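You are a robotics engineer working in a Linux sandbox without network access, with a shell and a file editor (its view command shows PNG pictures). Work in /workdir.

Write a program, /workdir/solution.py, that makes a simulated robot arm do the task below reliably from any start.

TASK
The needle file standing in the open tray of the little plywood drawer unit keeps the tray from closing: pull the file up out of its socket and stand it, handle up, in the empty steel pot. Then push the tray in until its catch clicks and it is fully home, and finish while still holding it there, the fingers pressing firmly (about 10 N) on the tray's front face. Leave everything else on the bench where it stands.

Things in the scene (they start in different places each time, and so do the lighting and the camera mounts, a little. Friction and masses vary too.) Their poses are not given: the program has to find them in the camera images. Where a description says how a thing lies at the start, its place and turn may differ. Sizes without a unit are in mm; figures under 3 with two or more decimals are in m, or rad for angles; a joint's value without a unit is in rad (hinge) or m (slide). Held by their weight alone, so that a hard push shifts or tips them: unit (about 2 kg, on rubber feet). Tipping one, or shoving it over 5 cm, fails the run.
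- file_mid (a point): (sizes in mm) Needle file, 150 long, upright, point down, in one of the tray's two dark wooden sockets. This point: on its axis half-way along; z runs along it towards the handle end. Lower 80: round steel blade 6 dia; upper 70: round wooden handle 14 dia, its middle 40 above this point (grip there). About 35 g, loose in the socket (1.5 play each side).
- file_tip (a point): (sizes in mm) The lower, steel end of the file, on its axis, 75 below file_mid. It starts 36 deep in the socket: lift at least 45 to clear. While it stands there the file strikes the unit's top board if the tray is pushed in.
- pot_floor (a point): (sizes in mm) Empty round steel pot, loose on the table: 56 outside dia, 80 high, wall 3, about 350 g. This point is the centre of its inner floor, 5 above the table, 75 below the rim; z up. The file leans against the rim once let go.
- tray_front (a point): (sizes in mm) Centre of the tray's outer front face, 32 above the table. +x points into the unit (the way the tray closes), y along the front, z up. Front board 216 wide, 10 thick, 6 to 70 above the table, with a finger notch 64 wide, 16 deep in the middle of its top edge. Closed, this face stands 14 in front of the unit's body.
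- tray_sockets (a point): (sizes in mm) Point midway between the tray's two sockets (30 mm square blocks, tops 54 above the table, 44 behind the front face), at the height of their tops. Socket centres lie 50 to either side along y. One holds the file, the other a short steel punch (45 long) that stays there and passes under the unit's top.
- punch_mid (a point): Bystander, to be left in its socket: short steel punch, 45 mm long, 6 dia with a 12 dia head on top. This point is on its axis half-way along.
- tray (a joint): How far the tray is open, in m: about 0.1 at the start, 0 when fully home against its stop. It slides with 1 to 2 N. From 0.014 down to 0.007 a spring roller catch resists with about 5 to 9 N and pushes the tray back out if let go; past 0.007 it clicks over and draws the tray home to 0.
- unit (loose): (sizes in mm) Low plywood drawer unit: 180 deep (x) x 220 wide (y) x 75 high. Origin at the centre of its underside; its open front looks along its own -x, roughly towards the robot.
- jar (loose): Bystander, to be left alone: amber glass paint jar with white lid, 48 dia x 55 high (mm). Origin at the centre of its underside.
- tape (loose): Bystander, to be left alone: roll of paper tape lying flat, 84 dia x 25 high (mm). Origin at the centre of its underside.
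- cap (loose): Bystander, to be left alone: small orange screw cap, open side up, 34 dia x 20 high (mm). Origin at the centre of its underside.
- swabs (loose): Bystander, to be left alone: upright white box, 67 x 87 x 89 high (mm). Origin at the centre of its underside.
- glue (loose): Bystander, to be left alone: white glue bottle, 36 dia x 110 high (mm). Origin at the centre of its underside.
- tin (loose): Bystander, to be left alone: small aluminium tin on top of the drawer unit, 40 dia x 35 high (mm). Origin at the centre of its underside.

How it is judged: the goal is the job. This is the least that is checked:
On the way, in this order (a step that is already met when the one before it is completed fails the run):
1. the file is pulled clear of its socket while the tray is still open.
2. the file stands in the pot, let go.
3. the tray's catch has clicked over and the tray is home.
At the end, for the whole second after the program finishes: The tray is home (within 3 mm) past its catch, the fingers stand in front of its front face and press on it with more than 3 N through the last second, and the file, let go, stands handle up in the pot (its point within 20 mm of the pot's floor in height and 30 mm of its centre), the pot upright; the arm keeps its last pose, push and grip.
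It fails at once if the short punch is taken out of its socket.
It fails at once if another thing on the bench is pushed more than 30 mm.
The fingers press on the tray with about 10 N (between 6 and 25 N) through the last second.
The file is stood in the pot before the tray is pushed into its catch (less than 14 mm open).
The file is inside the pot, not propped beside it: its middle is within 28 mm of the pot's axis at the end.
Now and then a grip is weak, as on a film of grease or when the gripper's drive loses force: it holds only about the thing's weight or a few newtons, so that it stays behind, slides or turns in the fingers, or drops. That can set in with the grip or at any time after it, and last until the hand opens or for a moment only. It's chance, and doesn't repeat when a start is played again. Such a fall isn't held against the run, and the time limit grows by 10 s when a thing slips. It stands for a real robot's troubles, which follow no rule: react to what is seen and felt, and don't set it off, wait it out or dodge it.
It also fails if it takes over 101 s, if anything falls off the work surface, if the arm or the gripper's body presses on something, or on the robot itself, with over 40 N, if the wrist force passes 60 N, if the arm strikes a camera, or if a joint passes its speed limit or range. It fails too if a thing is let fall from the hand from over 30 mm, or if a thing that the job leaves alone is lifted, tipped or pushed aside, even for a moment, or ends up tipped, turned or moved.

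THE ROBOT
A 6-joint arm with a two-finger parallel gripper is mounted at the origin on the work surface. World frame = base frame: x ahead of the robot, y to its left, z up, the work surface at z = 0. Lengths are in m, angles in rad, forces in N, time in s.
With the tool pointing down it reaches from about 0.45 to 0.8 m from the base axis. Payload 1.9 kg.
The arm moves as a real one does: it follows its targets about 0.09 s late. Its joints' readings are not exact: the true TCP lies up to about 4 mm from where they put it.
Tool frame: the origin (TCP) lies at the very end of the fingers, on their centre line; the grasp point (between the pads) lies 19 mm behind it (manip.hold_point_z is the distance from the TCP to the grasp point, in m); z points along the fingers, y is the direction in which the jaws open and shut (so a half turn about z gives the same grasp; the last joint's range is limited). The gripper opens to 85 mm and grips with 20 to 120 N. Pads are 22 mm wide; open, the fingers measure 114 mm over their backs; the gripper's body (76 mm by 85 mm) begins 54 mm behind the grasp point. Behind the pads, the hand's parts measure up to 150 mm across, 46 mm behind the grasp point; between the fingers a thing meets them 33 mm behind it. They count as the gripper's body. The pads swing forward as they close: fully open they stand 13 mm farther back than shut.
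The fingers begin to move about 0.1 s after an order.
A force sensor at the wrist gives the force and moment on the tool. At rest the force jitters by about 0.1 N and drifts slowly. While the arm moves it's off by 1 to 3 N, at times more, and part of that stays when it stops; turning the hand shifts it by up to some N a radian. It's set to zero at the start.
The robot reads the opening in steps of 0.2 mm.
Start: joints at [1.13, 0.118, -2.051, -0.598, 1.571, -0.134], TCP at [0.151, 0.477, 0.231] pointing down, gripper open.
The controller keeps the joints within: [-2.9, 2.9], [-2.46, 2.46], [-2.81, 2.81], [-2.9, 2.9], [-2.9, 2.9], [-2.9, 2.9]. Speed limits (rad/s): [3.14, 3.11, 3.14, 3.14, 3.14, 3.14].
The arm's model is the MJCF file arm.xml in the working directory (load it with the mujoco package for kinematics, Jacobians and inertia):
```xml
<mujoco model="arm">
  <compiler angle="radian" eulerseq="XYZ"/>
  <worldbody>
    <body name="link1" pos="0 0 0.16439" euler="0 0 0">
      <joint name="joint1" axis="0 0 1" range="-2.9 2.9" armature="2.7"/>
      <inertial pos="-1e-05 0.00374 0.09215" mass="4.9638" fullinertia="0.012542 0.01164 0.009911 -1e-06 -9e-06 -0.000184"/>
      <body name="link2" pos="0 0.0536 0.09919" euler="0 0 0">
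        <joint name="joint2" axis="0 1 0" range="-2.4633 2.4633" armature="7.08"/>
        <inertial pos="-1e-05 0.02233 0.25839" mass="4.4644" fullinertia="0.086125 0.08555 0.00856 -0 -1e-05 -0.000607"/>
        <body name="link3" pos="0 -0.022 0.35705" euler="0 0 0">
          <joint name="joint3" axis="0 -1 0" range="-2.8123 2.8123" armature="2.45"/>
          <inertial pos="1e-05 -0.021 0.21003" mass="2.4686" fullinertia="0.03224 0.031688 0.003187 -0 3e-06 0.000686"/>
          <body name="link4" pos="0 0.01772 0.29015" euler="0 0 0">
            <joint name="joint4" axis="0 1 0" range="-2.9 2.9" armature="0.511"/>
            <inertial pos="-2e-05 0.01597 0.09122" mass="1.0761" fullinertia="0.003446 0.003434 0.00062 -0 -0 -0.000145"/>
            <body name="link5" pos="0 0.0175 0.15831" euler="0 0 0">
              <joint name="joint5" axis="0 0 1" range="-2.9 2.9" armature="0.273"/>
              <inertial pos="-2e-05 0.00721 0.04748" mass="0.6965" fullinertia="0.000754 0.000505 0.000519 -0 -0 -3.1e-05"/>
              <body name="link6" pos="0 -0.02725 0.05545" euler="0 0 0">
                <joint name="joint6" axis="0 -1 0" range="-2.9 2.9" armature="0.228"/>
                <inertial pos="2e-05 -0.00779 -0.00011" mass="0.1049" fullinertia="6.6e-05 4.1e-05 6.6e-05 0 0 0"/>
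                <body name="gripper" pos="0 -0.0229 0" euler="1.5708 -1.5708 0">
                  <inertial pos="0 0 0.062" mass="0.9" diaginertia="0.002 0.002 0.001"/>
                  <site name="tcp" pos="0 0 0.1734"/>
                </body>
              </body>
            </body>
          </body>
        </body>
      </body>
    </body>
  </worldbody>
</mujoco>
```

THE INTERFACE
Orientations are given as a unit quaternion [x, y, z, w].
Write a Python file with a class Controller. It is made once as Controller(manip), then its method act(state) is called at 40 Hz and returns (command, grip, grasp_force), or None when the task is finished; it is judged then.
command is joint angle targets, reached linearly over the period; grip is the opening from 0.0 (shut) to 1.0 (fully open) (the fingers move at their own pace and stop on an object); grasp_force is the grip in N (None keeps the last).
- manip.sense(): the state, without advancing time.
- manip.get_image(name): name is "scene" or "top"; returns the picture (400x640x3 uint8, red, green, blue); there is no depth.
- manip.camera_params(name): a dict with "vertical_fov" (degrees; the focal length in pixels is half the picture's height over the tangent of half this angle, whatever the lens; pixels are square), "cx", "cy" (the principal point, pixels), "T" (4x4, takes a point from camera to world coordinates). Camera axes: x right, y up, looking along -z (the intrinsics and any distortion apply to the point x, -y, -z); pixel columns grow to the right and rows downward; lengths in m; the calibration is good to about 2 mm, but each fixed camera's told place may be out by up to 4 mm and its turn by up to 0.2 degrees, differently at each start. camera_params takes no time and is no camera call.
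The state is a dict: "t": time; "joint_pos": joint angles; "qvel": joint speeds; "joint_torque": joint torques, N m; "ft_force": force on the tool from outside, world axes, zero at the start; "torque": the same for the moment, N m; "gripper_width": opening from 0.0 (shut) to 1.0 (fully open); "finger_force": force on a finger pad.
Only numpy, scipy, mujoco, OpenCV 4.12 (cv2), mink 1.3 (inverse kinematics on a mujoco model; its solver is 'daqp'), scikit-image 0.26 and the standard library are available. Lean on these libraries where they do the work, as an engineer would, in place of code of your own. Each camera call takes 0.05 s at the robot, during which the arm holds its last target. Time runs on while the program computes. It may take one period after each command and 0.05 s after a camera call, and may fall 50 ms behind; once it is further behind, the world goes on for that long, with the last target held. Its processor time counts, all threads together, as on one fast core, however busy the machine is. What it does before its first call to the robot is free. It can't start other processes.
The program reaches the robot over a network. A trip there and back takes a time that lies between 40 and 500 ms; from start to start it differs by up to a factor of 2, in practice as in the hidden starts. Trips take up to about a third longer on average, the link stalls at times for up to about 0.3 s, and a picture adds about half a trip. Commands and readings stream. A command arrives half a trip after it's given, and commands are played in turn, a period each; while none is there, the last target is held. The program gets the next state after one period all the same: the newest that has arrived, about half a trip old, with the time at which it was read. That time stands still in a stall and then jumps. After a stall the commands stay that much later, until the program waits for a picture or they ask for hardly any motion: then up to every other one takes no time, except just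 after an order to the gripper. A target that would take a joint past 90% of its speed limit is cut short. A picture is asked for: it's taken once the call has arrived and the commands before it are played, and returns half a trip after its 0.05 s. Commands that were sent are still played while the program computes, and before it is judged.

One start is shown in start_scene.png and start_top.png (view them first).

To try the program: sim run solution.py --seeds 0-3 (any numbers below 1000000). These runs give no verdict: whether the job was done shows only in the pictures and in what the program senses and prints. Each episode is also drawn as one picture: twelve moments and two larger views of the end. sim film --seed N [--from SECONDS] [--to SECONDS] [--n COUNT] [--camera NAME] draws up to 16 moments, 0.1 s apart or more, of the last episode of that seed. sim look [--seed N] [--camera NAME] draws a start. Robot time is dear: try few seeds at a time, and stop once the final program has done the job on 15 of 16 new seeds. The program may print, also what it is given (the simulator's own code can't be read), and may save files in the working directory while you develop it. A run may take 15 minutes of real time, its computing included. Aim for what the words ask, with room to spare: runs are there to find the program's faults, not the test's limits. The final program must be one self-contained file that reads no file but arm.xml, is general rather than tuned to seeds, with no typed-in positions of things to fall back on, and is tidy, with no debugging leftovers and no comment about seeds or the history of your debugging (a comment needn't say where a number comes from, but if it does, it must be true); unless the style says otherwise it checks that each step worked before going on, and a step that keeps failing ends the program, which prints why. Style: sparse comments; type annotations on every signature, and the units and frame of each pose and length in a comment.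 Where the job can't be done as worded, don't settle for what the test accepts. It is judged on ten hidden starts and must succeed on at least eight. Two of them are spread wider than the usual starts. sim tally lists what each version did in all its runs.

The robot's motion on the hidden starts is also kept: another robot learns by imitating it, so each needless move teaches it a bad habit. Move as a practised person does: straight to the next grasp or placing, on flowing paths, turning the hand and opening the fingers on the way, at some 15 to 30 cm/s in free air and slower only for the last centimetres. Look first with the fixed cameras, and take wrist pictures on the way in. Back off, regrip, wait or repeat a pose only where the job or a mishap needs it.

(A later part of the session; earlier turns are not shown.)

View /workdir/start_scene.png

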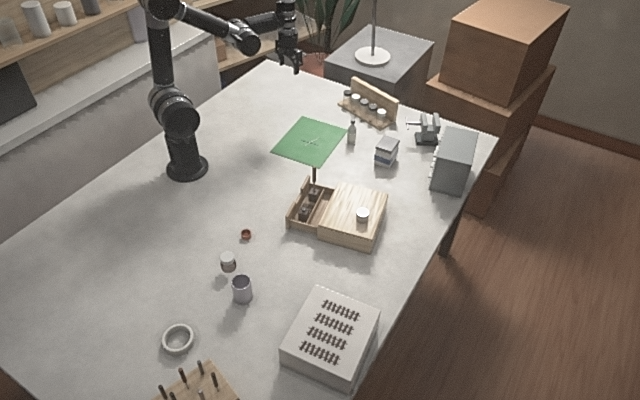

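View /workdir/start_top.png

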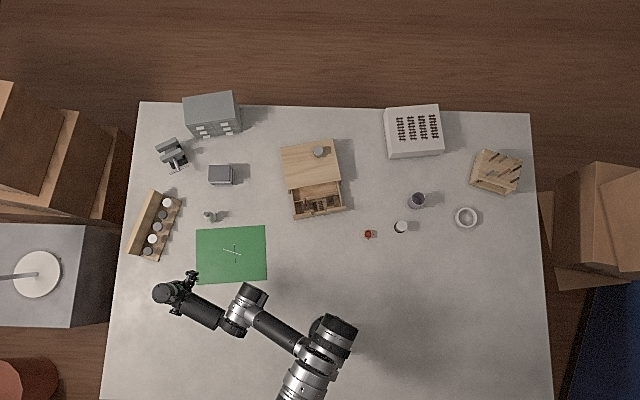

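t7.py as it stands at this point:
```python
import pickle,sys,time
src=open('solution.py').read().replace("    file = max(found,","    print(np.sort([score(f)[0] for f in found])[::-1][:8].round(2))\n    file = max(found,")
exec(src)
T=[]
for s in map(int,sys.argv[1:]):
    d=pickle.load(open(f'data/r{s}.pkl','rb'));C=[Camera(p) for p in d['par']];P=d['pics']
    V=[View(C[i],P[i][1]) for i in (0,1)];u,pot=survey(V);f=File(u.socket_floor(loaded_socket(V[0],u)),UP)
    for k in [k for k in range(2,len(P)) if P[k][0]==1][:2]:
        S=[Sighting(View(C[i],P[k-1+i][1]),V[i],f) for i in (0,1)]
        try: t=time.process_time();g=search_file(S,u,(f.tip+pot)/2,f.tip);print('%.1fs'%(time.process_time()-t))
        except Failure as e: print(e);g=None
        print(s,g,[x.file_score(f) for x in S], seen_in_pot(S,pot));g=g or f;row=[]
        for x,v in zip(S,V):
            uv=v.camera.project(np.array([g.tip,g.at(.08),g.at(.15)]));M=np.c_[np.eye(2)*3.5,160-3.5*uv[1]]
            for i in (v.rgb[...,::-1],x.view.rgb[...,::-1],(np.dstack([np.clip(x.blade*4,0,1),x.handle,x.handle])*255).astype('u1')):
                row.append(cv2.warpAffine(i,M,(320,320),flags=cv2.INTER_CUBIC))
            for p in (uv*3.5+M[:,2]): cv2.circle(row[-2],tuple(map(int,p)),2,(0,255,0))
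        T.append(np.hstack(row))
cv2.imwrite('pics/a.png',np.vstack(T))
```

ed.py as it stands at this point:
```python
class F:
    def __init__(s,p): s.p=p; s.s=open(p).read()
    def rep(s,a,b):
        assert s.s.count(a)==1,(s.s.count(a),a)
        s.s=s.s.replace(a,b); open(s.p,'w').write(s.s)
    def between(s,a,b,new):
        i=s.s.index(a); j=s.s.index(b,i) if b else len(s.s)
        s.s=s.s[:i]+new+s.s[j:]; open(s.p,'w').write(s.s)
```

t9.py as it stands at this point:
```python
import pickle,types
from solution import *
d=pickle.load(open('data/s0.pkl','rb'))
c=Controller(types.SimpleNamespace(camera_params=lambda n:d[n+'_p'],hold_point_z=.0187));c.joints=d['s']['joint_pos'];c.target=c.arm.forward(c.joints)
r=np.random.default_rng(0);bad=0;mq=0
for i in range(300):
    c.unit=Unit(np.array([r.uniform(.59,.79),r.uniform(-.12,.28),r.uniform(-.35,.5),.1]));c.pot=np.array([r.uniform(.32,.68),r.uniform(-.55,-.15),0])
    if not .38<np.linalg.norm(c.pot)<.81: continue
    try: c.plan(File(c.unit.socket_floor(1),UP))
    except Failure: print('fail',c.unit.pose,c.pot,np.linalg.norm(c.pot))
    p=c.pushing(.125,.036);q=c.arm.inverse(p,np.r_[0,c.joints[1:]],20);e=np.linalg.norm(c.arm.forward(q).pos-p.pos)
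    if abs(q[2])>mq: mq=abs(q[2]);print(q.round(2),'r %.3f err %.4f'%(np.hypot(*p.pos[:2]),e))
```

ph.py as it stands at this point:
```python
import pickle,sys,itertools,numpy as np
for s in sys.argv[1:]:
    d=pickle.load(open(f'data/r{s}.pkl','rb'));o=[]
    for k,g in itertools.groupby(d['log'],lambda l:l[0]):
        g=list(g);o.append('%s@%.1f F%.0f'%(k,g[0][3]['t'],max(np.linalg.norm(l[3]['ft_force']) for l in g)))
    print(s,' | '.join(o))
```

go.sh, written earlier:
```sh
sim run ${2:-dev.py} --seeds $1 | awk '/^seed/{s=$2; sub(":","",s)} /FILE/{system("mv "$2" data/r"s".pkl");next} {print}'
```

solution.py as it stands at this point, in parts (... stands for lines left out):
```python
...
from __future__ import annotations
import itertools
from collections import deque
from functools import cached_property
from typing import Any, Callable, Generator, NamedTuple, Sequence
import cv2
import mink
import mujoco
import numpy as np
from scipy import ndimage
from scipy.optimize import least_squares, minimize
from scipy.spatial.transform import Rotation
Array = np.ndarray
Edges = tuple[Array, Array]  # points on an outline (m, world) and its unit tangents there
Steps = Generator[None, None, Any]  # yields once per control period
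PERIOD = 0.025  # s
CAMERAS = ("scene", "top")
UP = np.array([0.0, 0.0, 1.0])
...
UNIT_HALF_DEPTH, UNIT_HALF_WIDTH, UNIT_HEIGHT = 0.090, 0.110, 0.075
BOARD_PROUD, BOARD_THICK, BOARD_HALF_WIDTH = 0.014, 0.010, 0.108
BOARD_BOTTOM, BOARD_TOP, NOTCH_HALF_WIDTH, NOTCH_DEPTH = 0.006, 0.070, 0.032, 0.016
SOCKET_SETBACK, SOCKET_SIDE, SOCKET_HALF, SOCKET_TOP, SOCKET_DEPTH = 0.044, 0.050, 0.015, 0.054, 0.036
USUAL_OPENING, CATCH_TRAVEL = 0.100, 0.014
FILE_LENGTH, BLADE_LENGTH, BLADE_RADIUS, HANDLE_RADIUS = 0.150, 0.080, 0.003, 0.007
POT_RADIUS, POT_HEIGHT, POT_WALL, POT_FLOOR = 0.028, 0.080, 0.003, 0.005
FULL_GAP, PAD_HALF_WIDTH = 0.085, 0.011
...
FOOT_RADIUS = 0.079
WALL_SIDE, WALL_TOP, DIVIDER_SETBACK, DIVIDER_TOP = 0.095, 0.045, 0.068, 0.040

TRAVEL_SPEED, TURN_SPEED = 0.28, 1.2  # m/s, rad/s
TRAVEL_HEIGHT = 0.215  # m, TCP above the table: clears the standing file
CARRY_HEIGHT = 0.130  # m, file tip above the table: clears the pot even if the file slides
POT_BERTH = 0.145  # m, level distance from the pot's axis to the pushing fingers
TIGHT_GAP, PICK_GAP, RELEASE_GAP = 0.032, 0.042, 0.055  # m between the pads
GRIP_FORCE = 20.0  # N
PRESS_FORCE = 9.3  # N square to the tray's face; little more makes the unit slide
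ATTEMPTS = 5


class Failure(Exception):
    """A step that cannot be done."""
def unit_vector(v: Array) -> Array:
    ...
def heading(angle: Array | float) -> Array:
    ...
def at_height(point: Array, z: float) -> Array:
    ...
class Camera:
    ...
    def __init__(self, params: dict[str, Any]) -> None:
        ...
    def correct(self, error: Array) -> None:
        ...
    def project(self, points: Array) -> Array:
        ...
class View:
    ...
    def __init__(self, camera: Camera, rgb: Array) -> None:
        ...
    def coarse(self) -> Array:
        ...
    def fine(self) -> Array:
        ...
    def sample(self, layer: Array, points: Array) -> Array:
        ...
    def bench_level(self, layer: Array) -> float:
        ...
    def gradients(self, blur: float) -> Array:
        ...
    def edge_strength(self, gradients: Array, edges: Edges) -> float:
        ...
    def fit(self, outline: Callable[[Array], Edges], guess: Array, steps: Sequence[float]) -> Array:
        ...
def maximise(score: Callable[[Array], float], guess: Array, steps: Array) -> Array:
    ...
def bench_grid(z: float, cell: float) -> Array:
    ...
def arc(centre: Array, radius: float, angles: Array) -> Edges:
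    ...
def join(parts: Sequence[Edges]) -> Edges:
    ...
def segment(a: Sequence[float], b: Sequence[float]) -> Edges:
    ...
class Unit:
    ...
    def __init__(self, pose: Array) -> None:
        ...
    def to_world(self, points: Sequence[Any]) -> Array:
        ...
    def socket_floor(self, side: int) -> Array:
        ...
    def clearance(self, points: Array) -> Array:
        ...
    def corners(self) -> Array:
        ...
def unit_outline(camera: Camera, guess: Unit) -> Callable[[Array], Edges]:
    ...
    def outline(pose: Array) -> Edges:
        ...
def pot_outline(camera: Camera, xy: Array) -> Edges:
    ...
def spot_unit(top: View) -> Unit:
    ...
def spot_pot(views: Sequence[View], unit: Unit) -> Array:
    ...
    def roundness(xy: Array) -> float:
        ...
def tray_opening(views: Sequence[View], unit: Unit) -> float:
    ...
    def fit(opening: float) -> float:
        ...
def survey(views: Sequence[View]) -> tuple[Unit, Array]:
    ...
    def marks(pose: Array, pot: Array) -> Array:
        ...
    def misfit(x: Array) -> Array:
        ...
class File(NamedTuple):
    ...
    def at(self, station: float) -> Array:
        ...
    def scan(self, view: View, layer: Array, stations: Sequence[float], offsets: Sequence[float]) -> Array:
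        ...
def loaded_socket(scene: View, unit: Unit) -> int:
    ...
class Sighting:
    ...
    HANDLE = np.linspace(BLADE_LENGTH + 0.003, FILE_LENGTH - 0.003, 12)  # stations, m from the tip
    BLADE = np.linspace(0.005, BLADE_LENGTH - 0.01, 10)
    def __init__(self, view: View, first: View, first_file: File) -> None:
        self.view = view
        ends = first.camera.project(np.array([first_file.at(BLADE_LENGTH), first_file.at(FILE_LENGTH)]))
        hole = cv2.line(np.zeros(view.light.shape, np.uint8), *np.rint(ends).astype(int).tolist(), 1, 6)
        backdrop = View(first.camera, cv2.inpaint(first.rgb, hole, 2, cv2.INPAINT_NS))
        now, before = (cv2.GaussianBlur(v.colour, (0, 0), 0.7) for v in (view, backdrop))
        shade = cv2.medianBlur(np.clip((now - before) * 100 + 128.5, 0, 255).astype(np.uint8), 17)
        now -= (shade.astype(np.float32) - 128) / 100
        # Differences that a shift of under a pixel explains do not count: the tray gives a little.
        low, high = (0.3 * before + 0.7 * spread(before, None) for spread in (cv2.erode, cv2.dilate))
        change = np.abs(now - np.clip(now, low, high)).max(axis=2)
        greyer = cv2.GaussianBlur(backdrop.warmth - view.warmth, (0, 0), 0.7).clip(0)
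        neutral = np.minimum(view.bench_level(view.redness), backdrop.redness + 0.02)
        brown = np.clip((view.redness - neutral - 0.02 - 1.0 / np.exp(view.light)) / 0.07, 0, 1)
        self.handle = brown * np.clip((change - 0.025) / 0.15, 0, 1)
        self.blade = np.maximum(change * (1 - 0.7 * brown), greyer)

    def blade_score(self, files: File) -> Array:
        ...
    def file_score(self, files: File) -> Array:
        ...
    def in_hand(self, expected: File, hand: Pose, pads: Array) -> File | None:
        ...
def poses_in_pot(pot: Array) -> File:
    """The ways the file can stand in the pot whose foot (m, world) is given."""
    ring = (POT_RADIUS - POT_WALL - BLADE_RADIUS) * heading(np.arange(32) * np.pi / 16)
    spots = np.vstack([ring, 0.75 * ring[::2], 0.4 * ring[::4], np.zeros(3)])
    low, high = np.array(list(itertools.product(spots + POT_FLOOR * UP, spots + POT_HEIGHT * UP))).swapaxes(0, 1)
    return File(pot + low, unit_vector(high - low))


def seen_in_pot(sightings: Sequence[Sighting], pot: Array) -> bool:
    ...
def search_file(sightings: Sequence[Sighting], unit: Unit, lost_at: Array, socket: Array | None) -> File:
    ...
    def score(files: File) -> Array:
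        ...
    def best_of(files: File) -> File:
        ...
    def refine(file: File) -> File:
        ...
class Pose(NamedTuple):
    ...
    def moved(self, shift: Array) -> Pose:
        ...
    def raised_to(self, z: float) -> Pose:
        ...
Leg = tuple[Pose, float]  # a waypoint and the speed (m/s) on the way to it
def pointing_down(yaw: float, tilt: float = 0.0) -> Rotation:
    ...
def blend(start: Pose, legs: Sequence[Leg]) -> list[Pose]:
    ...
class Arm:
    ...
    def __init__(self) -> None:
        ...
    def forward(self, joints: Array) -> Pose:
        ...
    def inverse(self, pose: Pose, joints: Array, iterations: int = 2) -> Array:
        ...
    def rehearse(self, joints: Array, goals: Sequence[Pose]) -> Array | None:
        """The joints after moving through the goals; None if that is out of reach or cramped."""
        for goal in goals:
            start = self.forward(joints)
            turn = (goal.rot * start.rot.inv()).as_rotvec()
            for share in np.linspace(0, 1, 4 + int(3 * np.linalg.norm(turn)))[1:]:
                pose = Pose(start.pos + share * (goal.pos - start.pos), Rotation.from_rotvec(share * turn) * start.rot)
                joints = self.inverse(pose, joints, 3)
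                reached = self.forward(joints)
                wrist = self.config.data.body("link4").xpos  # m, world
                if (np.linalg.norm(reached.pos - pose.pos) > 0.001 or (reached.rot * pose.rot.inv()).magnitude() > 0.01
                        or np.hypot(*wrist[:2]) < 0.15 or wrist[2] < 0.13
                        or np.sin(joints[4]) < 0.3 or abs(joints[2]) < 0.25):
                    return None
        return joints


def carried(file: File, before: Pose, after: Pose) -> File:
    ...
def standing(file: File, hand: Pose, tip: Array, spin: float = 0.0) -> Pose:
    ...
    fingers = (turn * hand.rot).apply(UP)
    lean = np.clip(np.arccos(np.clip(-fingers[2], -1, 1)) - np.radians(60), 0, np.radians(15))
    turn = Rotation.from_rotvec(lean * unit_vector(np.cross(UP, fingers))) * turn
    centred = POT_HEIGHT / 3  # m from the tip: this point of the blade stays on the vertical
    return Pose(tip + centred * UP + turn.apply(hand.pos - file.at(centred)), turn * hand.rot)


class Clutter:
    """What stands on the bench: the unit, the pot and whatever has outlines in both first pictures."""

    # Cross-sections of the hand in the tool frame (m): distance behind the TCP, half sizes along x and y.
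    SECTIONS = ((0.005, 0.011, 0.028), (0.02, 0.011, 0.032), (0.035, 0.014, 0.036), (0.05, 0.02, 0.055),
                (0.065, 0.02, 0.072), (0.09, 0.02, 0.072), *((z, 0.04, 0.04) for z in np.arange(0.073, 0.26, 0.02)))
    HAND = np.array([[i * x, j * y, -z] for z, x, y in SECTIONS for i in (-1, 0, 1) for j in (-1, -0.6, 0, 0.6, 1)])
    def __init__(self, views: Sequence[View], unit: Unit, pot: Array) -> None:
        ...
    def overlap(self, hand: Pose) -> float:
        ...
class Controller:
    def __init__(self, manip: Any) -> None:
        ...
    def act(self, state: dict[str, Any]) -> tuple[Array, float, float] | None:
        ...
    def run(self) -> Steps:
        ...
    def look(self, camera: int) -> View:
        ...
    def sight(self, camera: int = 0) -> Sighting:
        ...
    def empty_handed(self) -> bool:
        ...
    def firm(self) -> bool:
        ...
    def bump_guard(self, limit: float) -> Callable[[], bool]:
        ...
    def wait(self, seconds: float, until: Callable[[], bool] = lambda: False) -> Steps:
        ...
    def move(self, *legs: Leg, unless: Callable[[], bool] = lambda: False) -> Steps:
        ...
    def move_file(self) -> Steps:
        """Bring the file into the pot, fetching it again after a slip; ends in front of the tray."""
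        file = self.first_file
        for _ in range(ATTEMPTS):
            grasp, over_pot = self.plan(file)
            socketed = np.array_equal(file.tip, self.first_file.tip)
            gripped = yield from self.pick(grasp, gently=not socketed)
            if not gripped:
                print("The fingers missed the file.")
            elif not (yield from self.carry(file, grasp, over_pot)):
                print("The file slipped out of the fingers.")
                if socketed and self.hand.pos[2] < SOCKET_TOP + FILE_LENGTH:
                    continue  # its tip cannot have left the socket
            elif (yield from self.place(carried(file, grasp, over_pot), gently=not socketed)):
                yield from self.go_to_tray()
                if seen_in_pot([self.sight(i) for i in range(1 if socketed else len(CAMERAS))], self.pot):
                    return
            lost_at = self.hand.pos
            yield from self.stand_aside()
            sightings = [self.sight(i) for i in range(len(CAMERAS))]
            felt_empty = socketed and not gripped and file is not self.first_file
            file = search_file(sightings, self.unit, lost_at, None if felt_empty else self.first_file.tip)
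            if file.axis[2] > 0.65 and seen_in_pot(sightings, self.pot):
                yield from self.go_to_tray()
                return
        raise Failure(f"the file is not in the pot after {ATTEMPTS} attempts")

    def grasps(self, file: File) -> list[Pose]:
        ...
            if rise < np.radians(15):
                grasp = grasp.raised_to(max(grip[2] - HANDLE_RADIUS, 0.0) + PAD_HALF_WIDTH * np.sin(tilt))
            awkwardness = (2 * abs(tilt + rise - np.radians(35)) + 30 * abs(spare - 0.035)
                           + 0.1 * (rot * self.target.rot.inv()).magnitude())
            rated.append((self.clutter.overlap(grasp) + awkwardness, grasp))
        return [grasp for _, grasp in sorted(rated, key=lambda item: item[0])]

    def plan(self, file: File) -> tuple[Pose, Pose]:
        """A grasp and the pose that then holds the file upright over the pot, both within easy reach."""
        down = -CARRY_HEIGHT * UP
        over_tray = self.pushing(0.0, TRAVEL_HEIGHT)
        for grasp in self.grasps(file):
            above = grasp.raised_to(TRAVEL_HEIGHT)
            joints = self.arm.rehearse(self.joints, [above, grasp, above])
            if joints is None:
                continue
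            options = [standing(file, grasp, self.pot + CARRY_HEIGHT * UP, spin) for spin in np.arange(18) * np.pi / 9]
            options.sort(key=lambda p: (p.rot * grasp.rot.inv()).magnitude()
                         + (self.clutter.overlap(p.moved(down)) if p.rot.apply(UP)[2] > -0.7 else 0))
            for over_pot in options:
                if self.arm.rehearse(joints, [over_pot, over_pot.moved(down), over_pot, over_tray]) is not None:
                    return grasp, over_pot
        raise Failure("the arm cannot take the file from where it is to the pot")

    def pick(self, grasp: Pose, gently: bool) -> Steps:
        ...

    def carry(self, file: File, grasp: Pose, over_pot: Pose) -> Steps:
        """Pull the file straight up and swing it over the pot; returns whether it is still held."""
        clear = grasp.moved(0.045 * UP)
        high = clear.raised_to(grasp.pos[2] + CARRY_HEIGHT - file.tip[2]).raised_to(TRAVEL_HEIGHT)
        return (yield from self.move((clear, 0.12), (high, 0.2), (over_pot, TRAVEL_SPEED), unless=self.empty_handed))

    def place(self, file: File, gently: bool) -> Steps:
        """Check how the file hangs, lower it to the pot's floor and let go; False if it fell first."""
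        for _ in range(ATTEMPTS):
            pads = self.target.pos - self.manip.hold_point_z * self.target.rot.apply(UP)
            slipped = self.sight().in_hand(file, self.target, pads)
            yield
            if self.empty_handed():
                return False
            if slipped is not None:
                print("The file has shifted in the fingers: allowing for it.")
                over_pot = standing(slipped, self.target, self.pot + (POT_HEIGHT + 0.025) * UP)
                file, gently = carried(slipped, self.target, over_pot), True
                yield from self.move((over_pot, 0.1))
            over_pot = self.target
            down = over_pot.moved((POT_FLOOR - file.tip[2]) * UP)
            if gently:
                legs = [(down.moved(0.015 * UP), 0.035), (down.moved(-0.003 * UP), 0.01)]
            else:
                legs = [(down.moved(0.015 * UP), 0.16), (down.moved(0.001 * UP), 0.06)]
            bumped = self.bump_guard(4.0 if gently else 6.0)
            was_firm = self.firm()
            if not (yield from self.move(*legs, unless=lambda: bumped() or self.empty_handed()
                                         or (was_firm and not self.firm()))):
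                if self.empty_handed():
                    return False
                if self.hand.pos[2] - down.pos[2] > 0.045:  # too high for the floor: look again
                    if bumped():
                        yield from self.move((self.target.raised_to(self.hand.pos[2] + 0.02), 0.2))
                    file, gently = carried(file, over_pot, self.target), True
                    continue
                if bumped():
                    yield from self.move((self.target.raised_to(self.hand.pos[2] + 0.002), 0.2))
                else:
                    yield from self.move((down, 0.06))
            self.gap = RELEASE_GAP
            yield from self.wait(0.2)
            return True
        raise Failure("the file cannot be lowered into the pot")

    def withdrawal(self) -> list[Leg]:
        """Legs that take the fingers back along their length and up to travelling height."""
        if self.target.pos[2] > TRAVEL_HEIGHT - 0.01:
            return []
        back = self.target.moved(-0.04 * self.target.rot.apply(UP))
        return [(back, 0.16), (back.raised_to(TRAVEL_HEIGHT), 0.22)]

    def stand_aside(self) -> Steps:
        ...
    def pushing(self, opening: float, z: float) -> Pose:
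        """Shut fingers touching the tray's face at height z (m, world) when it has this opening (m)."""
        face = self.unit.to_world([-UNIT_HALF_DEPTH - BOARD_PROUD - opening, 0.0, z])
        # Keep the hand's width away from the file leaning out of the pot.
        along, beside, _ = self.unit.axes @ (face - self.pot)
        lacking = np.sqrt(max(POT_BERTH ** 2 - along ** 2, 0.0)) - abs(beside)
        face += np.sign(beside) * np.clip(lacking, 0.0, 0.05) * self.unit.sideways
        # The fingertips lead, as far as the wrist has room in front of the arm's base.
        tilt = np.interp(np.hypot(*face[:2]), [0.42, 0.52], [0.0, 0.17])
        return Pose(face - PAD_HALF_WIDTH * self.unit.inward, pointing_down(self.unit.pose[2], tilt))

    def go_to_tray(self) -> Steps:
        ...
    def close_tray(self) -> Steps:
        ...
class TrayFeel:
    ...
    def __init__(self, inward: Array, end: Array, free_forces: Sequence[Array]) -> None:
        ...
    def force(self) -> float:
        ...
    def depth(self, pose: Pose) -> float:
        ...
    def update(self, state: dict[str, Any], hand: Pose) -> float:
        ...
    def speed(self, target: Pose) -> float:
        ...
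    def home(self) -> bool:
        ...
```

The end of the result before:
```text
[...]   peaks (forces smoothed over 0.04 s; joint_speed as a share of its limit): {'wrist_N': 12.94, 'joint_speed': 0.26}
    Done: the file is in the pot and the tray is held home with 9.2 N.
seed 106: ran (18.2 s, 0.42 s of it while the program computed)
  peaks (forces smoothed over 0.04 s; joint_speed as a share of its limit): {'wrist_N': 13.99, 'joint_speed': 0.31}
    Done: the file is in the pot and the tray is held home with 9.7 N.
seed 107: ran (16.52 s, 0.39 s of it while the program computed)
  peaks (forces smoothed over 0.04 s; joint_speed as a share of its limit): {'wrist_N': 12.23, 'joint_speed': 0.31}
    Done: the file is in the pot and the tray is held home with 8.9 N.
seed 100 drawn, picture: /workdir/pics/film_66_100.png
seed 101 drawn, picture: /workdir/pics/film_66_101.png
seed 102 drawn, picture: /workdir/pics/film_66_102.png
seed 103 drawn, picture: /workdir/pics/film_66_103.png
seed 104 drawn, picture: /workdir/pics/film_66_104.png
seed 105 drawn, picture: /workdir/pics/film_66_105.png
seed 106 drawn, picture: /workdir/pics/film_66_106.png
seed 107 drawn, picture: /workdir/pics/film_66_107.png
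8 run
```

```bash
cd /workdir; sim film --seed 104 --from 6 --to 9 --n 12; sim tally | tail -2
```

View /workdir/pics/film_66_104.png

```text
picture: /workdir/pics/part_1_104.png
version 24, dev.py: 1 runs, on seeds 28; peak wrist force 13 N, highest fall 70 mm, largest shift of a thing to be left alone 0 mm
version 25, solution.py as it stands: 8 runs, on seeds 100-107; peak wrist force 16 N, highest fall 0 mm, largest shift of a thing to be left alone 0 mm
```

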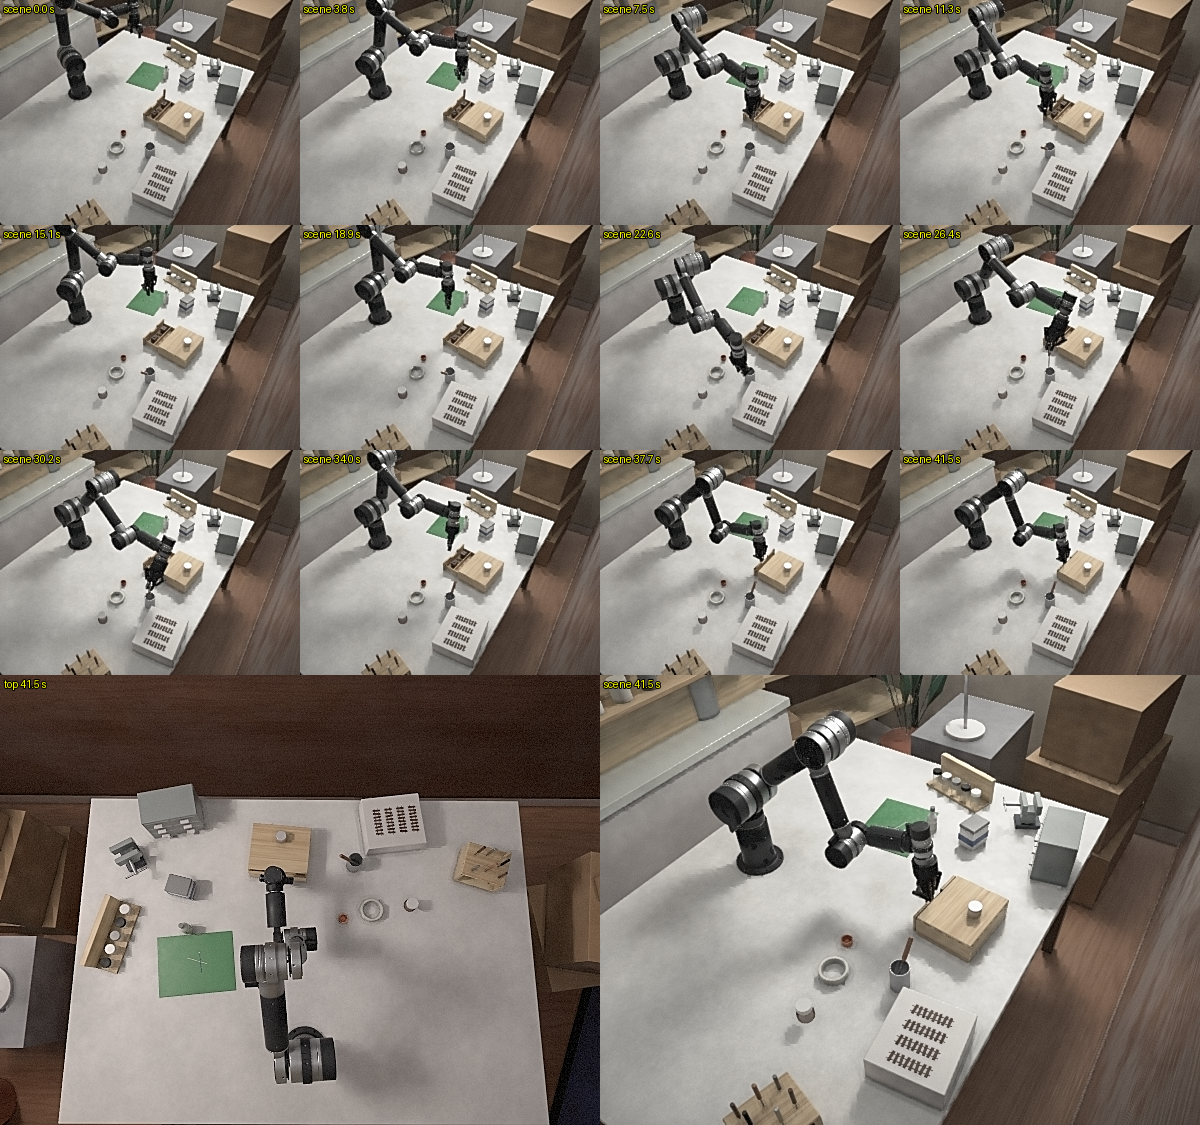

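```bash
cd /workdir; (cat solution.py hook.py; echo "
def sabotage(s,tag,r):
    if len(s.pics)>=6: s.n=60
    return r") > dev.py; sh go.sh 104; python t6.py 104; python t7.py 104
```

View /workdir/pics/a.png

```text
seed 104: ran (18.92 s, 1.72 s of it while the program computed)
  peaks (forces smoothed over 0.04 s; joint_speed as a share of its limit): {'wrist_N': 4.02, 'joint_speed': 0.33}
  printed:
    t 15.0 file [ 0.678 -0.158  0.023] [-0.08 -0.63  0.77]
    hold [ 0.  -1.8 -1.2] [0.  2.3 1.6] depth -236.3
seed 104 drawn, picture: /workdir/pics/film_67_104.png
1 run
104 hand 0.78 0.78 s-2 t-2 pot 0.00 pot 0.05 ff 21.2 Fz 2.1 pickF 4.3
[0.42 0.17 0.14 0.11 0.1  0.1  0.07 0.04]
2.4s
104 File(tip=array([ 0.67796152, -0.15772198,  0.02332982]), axis=array([-0.07667179, -0.63499651,  0.76870077])) [array([-0.24752078]), array([0.00605839])] False
```

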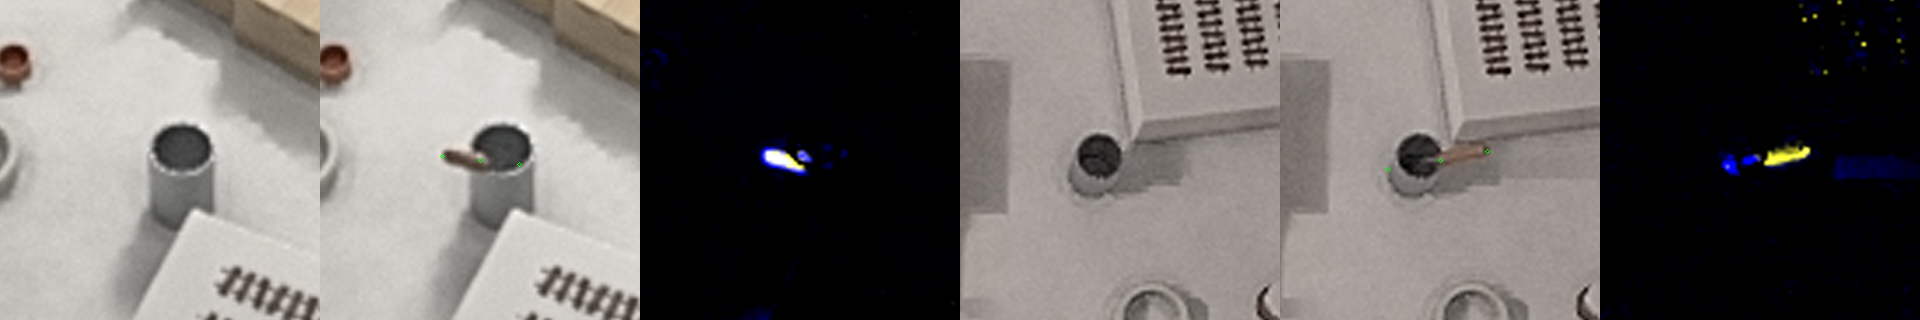

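```bash
cd /workdir; cp data/r104.pkl data/r1104.pkl; python - <<'E'
from ed import F
f=F('solution.py')
f.rep("GRIP_FORCE = 20.0","REST_LEAN = np.radians(24)  # the file's lean when let go, a little short of touching the pot's wall and rim\nGRIP_FORCE = 20.0")
f.rep("class Clutter:",'''def leaning(file: File, hand: Pose, pot: Array, way: Array, height: float) -> Pose:
    """The hand pose with a held file's tip a height (m) above the floor of the pot (foot: m, world).

    The lower the file, the more it leans the given way (level unit vector, world). It is
    top-heavy: let go upright, it would topple and lever its tip up the pot's wall.
    """
    depth = POT_HEIGHT - POT_FLOOR
    lean = REST_LEAN * (1 - 0.55 * height / depth)
    tip = pot + (POT_FLOOR + height) * UP - way * np.tan(REST_LEAN) * (depth - height) / 2
    turn = Rotation.align_vectors(np.cos(lean) * UP + np.sin(lean) * way, file.axis)[0]
    return Pose(tip + turn.apply(hand.pos - file.tip), turn * hand.rot)


class Clutter:''')
f.rep('''tuple[Pose, Pose]:
        """A grasp and the pose that then holds the file upright over the pot, both within easy reach."""''','''tuple[Pose, Pose, Array]:
        """A grasp, the pose over the pot and the way (unit vector, world) to lean the file, all within reach."""''')
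f.between("                if self.arm.rehearse(joints, [over_pot,","        raise Failure(\"the arm cannot",'''                held = carried(file, grasp, over_pot)
                across = unit_vector(np.cross(over_pot.rot.apply([0.0, 1.0, 0.0]), UP))
                # Lean it out from between the pads, towards the middle of the arm's reach.
                for way in sorted((across, -across), key=lambda w: (w @ self.pot) * (np.linalg.norm(self.pot) - 0.55)):
                    if way @ over_pot.rot.apply(UP) < -0.3:
                        continue  # that would lower the wrist further
                    rest = leaning(held, over_pot, self.pot, way, 0.0)
                    route = [over_pot, rest, rest.raised_to(TRAVEL_HEIGHT), over_tray]
                    if self.arm.rehearse(joints, route) is not None:
                        return grasp, over_pot, way
''')
f.rep("grasp, over_pot = self.plan(file)","grasp, over_pot, way = self.plan(file)")
f.rep("over_pot), gently=not socketed)):","over_pot), way, gently=not socketed)):")
f.rep("""                    return
            lost_at""","""                    return
                print("The file is not to be seen in the pot.")
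            else:
                print("The file slipped out over the pot.")
            lost_at""")
f.between("    def place(","    def withdrawal",'''    def place(self, file: File, way: Array, gently: bool) -> Steps:
        """Check how the file hangs, lean it in the pot and let go; returns False if it fell first."""
        for _ in range(ATTEMPTS):
            hand = self.target
            slipped = self.sight().in_hand(file, hand, hand.pos - self.manip.hold_point_z * hand.rot.apply(UP))
            yield
            if self.empty_handed():
                return False
            if slipped is not None:
                print("The file has shifted in the fingers: allowing for it.")
                file, gently = slipped, True
                yield from self.move((leaning(file, hand, self.pot, way, 0.095), 0.1))
            # Heights of the tip above the pot's floor (m), with the speed (m/s) down to each.
            stages = zip((0.075, 0.015, -0.003 if gently else 0.001),
                         (0.04, 0.04, 0.012) if gently else (0.17, 0.15, 0.06))
            start = carried(file, hand, self.target).tip[2] - POT_FLOOR
            legs = [(leaning(file, hand, self.pot, way, h), speed) for h, speed in stages if h < max(start, 0.01)]
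            bumped, was_firm = self.bump_guard(4.0 if gently else 6.0), self.firm()
            if not (yield from self.move(*legs, unless=lambda: bumped() or self.empty_handed()
                                         or (was_firm and not self.firm()))):
                if self.empty_handed():
                    return False
                if carried(file, hand, self.hand).tip[2] > 0.05:  # too high for the floor: look again
                    if bumped():
                        yield from self.move((self.hand.moved(0.02 * UP), 0.2))
                    file, gently = carried(file, hand, self.target), True
                    continue
                yield from self.move((self.hand.moved(0.002 * UP), 0.2) if bumped() else legs[-1])
            self.gap = RELEASE_GAP
            yield from self.wait(0.2)
            return True
        raise Failure("the file cannot be lowered into the pot")

''')
f.rep("or np.hypot(*wrist[:2]) < 0.15 or wrist[2] < 0.13","or wrist[2] < (0.32 if np.hypot(*wrist[:2]) < 0.15 else 0.13)")
f.rep("[0.42, 0.52], [0.0, 0.17]","[0.36, 0.40, 0.42, 0.52], [-0.15, 0.0, 0.0, 0.17]")
f.rep("""    low, high = np.array(list(itertools.product(spots + POT_FLOOR * UP, spots""","""    tips = np.vstack([spots, ring + 0.007 * UP, ring + 0.014 * UP]) + POT_FLOOR * UP
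    low, high = np.array(list(itertools.product(tips, spots""")
f=F('hook.py')
f.rep("    def plan(","""    def close_tray(s):
        S=[s.sight(0),s.sight(1)];f=search_file(S,s.unit,s.pot,None)
        print('rest lean %.1f tip'%np.degrees(np.arccos(f.axis[2])),((f.tip-s.pot)*1e3).round(),'mid %.0f'%(np.hypot(*(f.at(.075)-s.pot)[:2])*1e3),'potmove',((S[0].view.fit(lambda xy:pot_outline(s.cameras[0],xy),s.pot[:2],(.002,.002))-s.pot[:2])*1e3).round(1))
        yield
        yield from super().close_tray()
    def plan(""")
E
awk 'length>120' solution.py; python t9.py; cat solution.py hook.py > dev.py; for s in 104 3 20 17; do sh go.sh $s | grep -v -e printed -e '1 run'; done; python ph.py 104 3 20 17; python t7.py 104 3 20 17 1104 | grep -o -e True -e False; sim tally | tail -2
```

View /workdir/pics/a.png

```text
[ 0.01  0.77 -2.37 -1.71  1.53  0.32] r 0.493 err 0.0000
[ 0.33  0.69 -2.52 -1.68  1.56  0.22] r 0.435 err 0.0000
[-0.49  0.63 -2.66 -1.69  1.55 -0.71] r 0.382 err 0.0000
[ 0.06  0.59 -2.66 -1.62  1.59  0.34] r 0.373 err 0.0000
[-0.27  0.57 -2.66 -1.58  1.54 -0.4 ] r 0.367 err 0.0000
[-0.43  0.62 -2.66 -1.67  1.52 -0.88] r 0.375 err 0.0000
[-0.34  0.56 -2.67 -1.58  1.49 -0.72] r 0.360 err 0.0000
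seed 104: ran (21.94 s, 1.27 s of it while the program computed)
  peaks (forces smoothed over 0.04 s; joint_speed as a share of its limit): {'wrist_N': 14.27, 'joint_speed': 0.51}
    rest lean 39.4 tip [ 41. -17.  23.] mid 8 potmove [-0.5  0.4]
    Done: the file is in the pot and the tray is held home with 9.8 N.
    hold [10.9 11.2  8.8] [10.9 11.4  9. ] depth 4.1
seed 104 drawn, picture: /workdir/pics/film_68_104.png
seed 3: ran (19.57 s, 1.18 s of it while the program computed)
  peaks (forces smoothed over 0.04 s; joint_speed as a share of its limit): {'wrist_N': 12.84, 'joint_speed': 0.6}
    rest lean 35.6 tip [-35.   0.  20.] mid 9 potmove [-0.1 -0.2]
    Done: the file is in the pot and the tray is held home with 8.9 N.
    hold [9.  9.  7.8] [9.  9.2 8. ] depth 3.0
seed 3 drawn, picture: /workdir/pics/film_69_3.png
seed 20: ran (20.56 s, 1.38 s of it while the program computed)
  peaks (forces smoothed over 0.04 s; joint_speed as a share of its limit): {'wrist_N': 12.86, 'joint_speed': 0.38}
    rest lean 28.2 tip [-20.  -1.   8.] mid 15 potmove [0.1 0.6]
    Done: the file is in the pot and the tray is held home with 8.9 N.
    hold [9.4 8.7 8.7] [9.4 8.9 8.9] depth 2.8
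seed 20 drawn, picture: /workdir/pics/film_70_20.png
seed 17: ran (20.52 s, 1.34 s of it while the program computed)
  peaks (forces smoothed over 0.04 s; joint_speed as a share of its limit): {'wrist_N': 11.87, 'joint_speed': 0.37}
    rest lean 27.7 tip [-21.  10.   8.] mid 15 potmove [ 0.3 -0.2]
    Done: the file is in the pot and the tray is held home with 8.9 N.
    hold [9.  8.7 7.7] [9.  9.  7.9] depth 3.9
seed 17 drawn, picture: /workdir/pics/film_71_17.png
104 pick@0.0 F2 | carry@4.8 F4 | place@7.3 F2 | go_to_tray@9.5 F3 | close_tray@12.5 F14 | end@19.0 F15
3 pick@0.0 F2 | carry@4.6 F4 | place@6.6 F2 | go_to_tray@8.7 F3 | close_tray@10.9 F16 | end@16.7 F12
20 pick@0.0 F3 | carry@5.0 F5 | place@6.9 F2 | go_to_tray@9.1 F3 | close_tray@11.6 F15 | end@17.7 F13
17 pick@0.0 F3 | carry@4.8 F4 | place@7.0 F4 | go_to_tray@9.2 F4 | close_tray@11.9 F14 | end@17.7 F12
True
True
True
True
True
version 27, dev.py: 4 runs, on seeds 3,17,20,104; peak wrist force 14 N, highest fall 0 mm, largest shift of a thing to be left alone 0 mm
The program as it stands hasn't run.
```

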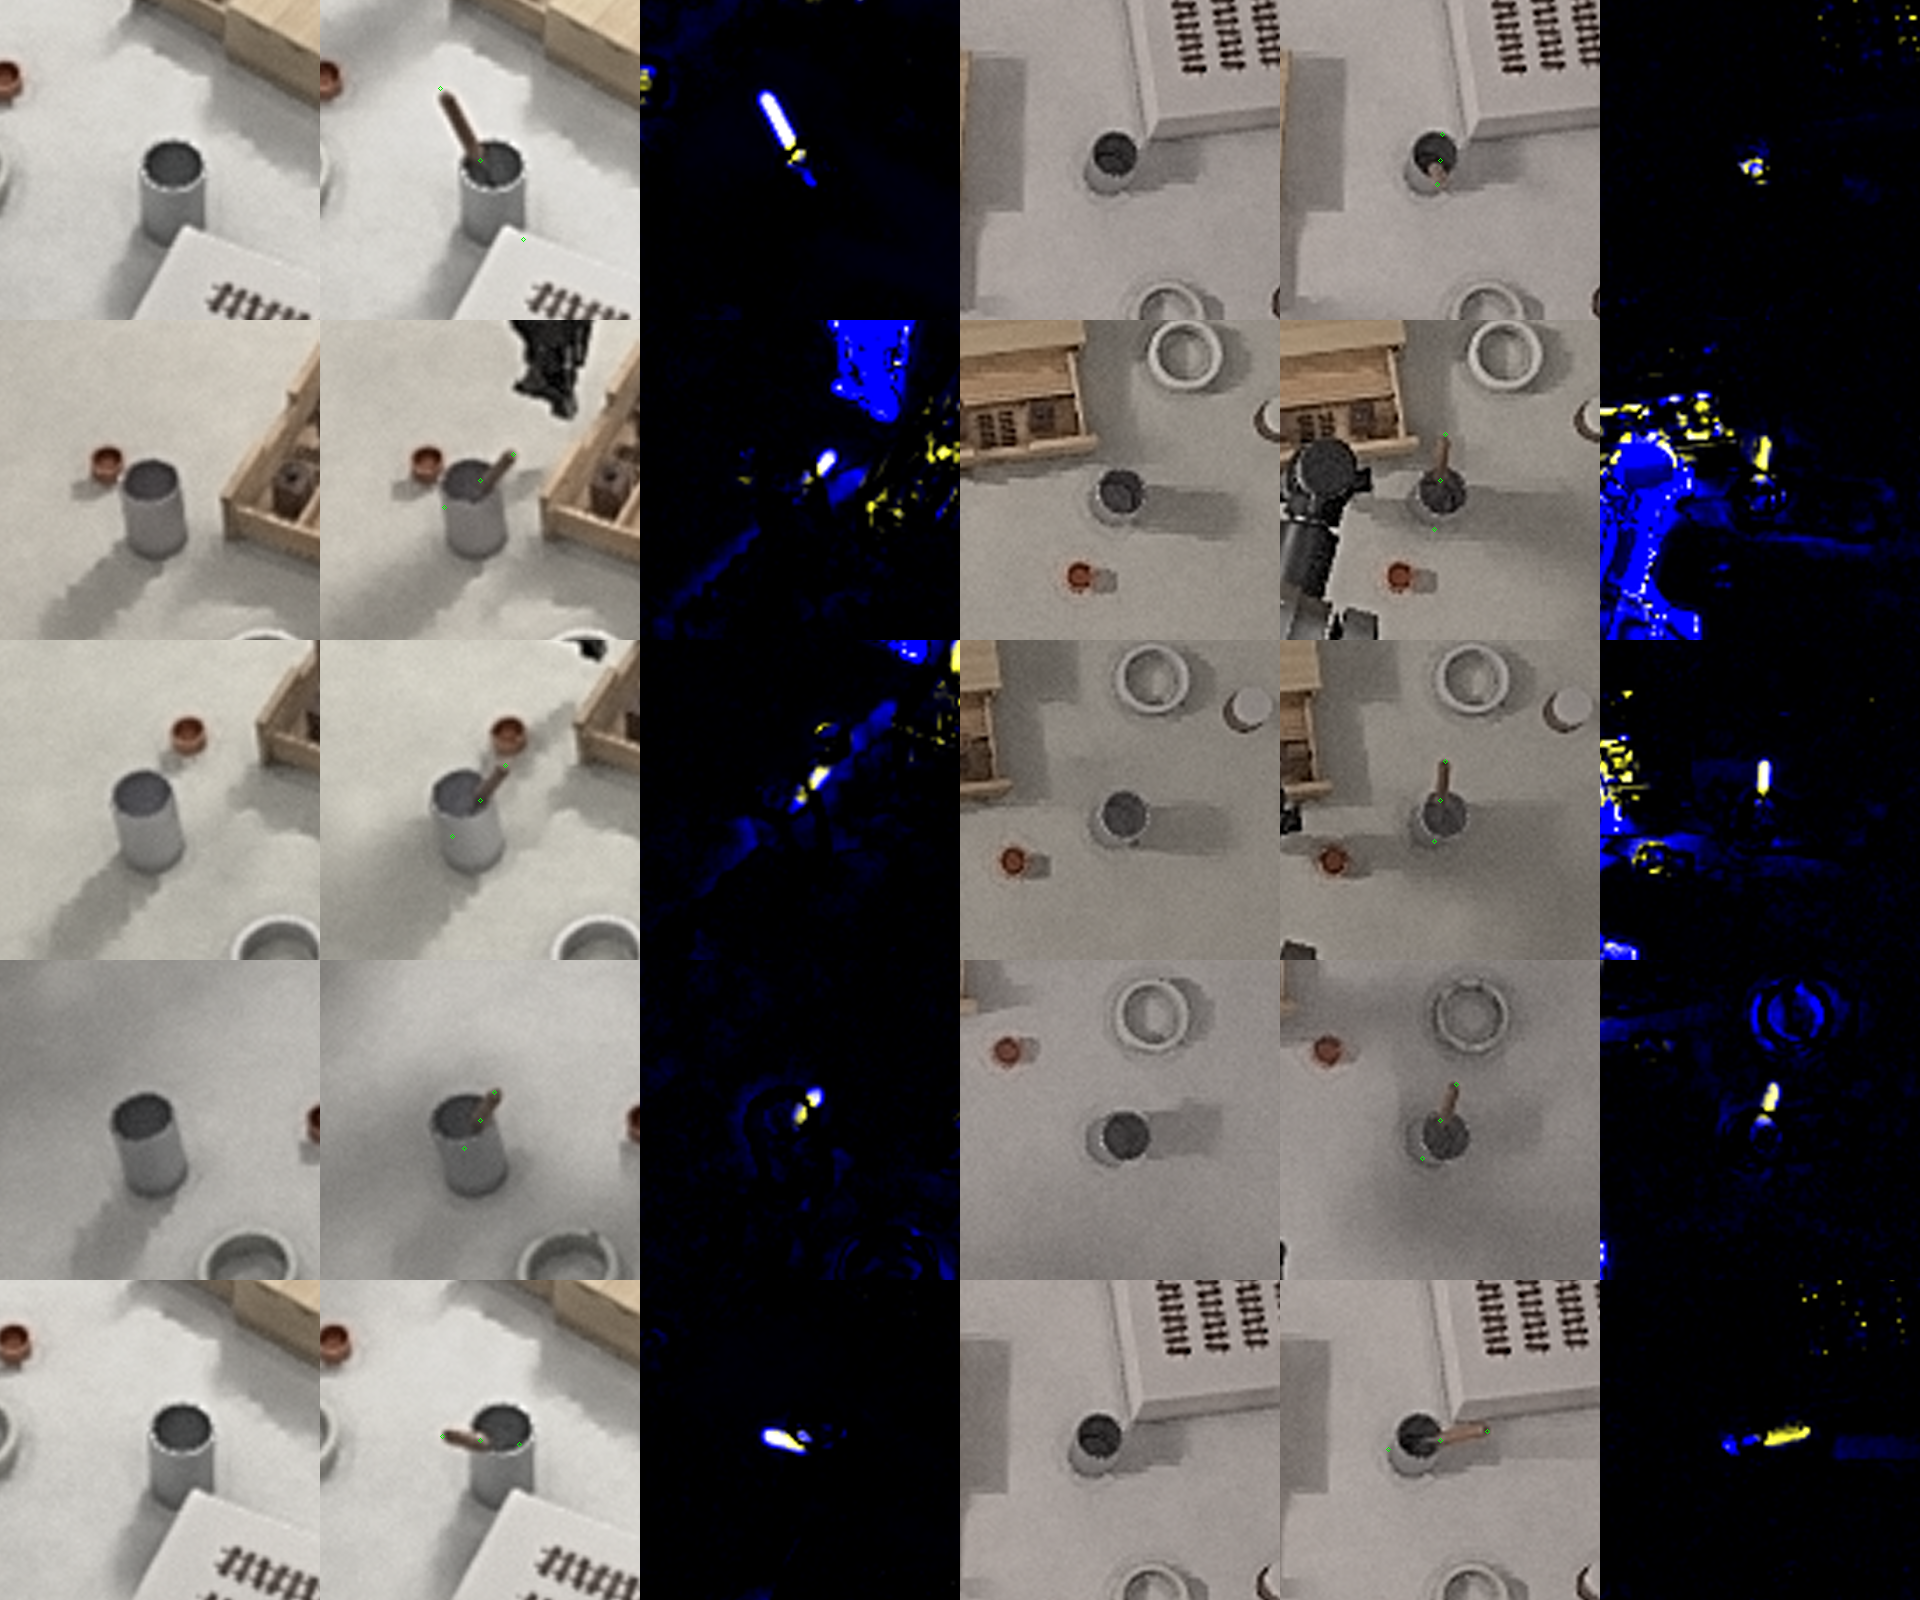

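```bash
cd /workdir; sed -i 's/P\[-1\]\[1\]/P[3][1]/' t6.py; python t6.py 104 3 20 17 1104 5 11 24| cut -c1-55
python - <<'E'
from ed import F
f=F('solution.py')
f.rep("        self.handle = brown * np.clip((change - 0.025) / 0.15, 0, 1)\n","""        redder = view.redness - cv2.dilate(backdrop.redness, None)
        self.handle = brown * np.clip(np.maximum((change - 0.025) / 0.15, (redder - 0.04) / 0.07), 0, 1)
""")
E
echo; python t6.py 104 3 20 17 1104 $(seq 4 15) 24| cut -c1-55;  python t7.py 1016 1017 1020 1023 1021 1026 1027 1025 1018| grep File | sed 's/\[array.*\]//'
```

```text
104 hand 0.78 0.78 s-2 t-2 pot 0.12 pot 1.04 ff 21.2 Fz
3 hand 0.80 0.80 s2 t-2 pot 0.11 pot 0.83 ff 21.0 Fz 3.
20 hand 0.83 0.83 s6 t0 pot 0.07 pot 0.77 ff 21.0 Fz 2.
17 hand 0.73 0.73 s-4 t0 pot 0.00 pot 0.77 ff 20.9 Fz 4
1104 hand 0.78 0.78 s-2 t-2 pot 0.12 pot 0.90 ff 21.2 F
5 hand 0.40 0.40 s-2 t0 pot 0.12 pot 0.92 ff 21.0 Fz 1.
11 hand 0.94 0.94 s-4 t-2 pot 0.23 pot 1.00 ff 21.1 Fz 
24 hand 1.39 0.53 s28 t0 pot 0.47 pot 1.04 ff 0.0 Fz 13

104 hand 0.78 0.78 s-2 t-2 pot 0.12 pot 1.04 ff 21.2 Fz
3 hand 0.80 0.80 s2 t-2 pot 0.11 pot 0.87 ff 21.0 Fz 3.
20 hand 0.83 0.83 s6 t0 pot 0.07 pot 1.01 ff 21.0 Fz 2.
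17 hand 0.73 0.73 s-4 t0 pot 0.00 pot 0.99 ff 20.9 Fz 4
1104 hand 0.78 0.78 s-2 t-2 pot 0.12 pot 1.03 ff 21.2 F
4 hand 0.68 0.68 s-2 t2 pot 0.01 pot 0.94 ff 21.0 Fz 2.
5 hand 0.40 0.40 s-2 t0 pot 0.12 pot 1.03 ff 21.0 Fz 1.
6 hand 0.78 0.78 s-2 t0 pot 0.14 pot 0.99 ff 20.9 Fz 3.
7 hand 0.58 0.58 s6 t2 pot 0.04 pot 1.01 ff 20.9 Fz 2.5
8 hand 0.56 0.56 s0 t-2 pot 0.05 pot 1.05 ff 20.0 Fz 1.
9 hand 0.72 0.72 s4 t2 pot 0.17 pot 1.04 ff 20.8 Fz 1.7
10 hand 0.76 0.76 s-2 t-2 pot 0.18 pot 0.89 ff 21.0 Fz 
11 hand 0.94 0.94 s-4 t-2 pot 0.26 pot 1.03 ff 21.1 Fz 
12 hand 0.46 0.46 s4 t-2 pot 0.06 pot 1.04 ff 20.9 Fz 2
13 hand 0.83 0.83 s0 t0 pot 0.09 pot 1.04 ff 21.0 Fz 2.
14 hand 0.56 0.56 s6 t0 pot 0.03 pot 0.99 ff 19.9 Fz 1.
15 hand 0.95 0.94 s-2 t6 pot 0.10 pot 1.04 ff 3.1 Fz 5.
24 hand 1.39 0.53 s28 t0 pot 0.47 pot 1.04 ff 0.0 Fz 13
1016 File(tip=array([ 0.48716902, -0.28682667,  0.00709977]), axis=array([-0.08714591, -0.99619461,  0.00137154]))  False
1017 File(tip=array([ 0.36836995, -0.31915704,  0.01276254]), axis=array([-0.51088465, -0.13838903,  0.848437  ]))  True
1020 File(tip=array([ 0.43179722, -0.23914395,  0.02262335]), axis=array([-0.05634676, -0.58664968,  0.80787821]))  True
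1023 File(tip=array([0.52892441, 0.00308724, 0.00448272]), axis=array([-0.12485966, -0.99175042,  0.02900289]))  False
1021 File(tip=array([ 0.43438292, -0.11122818,  0.00651231]), axis=array([-0.26355275, -0.964633  ,  0.00480931]))  False
1026 File(tip=array([0.51638557, 0.01243363, 0.00586625]), axis=array([ 0.07905279, -0.99677927,  0.01348093]))  False
1026 File(tip=array([ 0.55960898, -0.23083008,  0.01903444]), axis=array([-0.34289637, -0.4923883 ,  0.7999849 ]))  True
1027 File(tip=array([ 0.62181108, -0.19149817,  0.07830558]), axis=array([ 0.19209041, -0.97918782,  0.06551715]))  True
1025 File(tip=array([ 0.50781128, -0.04695705,  0.0374606 ]), axis=array([0.41936227, 0.89973314, 0.12089486]))  False
1025 File(tip=array([ 0.51161582, -0.04378393,  0.03882151]), axis=array([0.41627826, 0.90288844, 0.10726078]))  False
1018 File(tip=array([0.46044207, 0.17630186, 0.018     ]), axis=array([-0.00856447, -0.00516139,  0.99995   ]))  False
1018 File(tip=array([0.46044207, 0.17630186, 0.018     ]), axis=array([-0.00856447, -0.00516139,  0.99995   ]))  False
```

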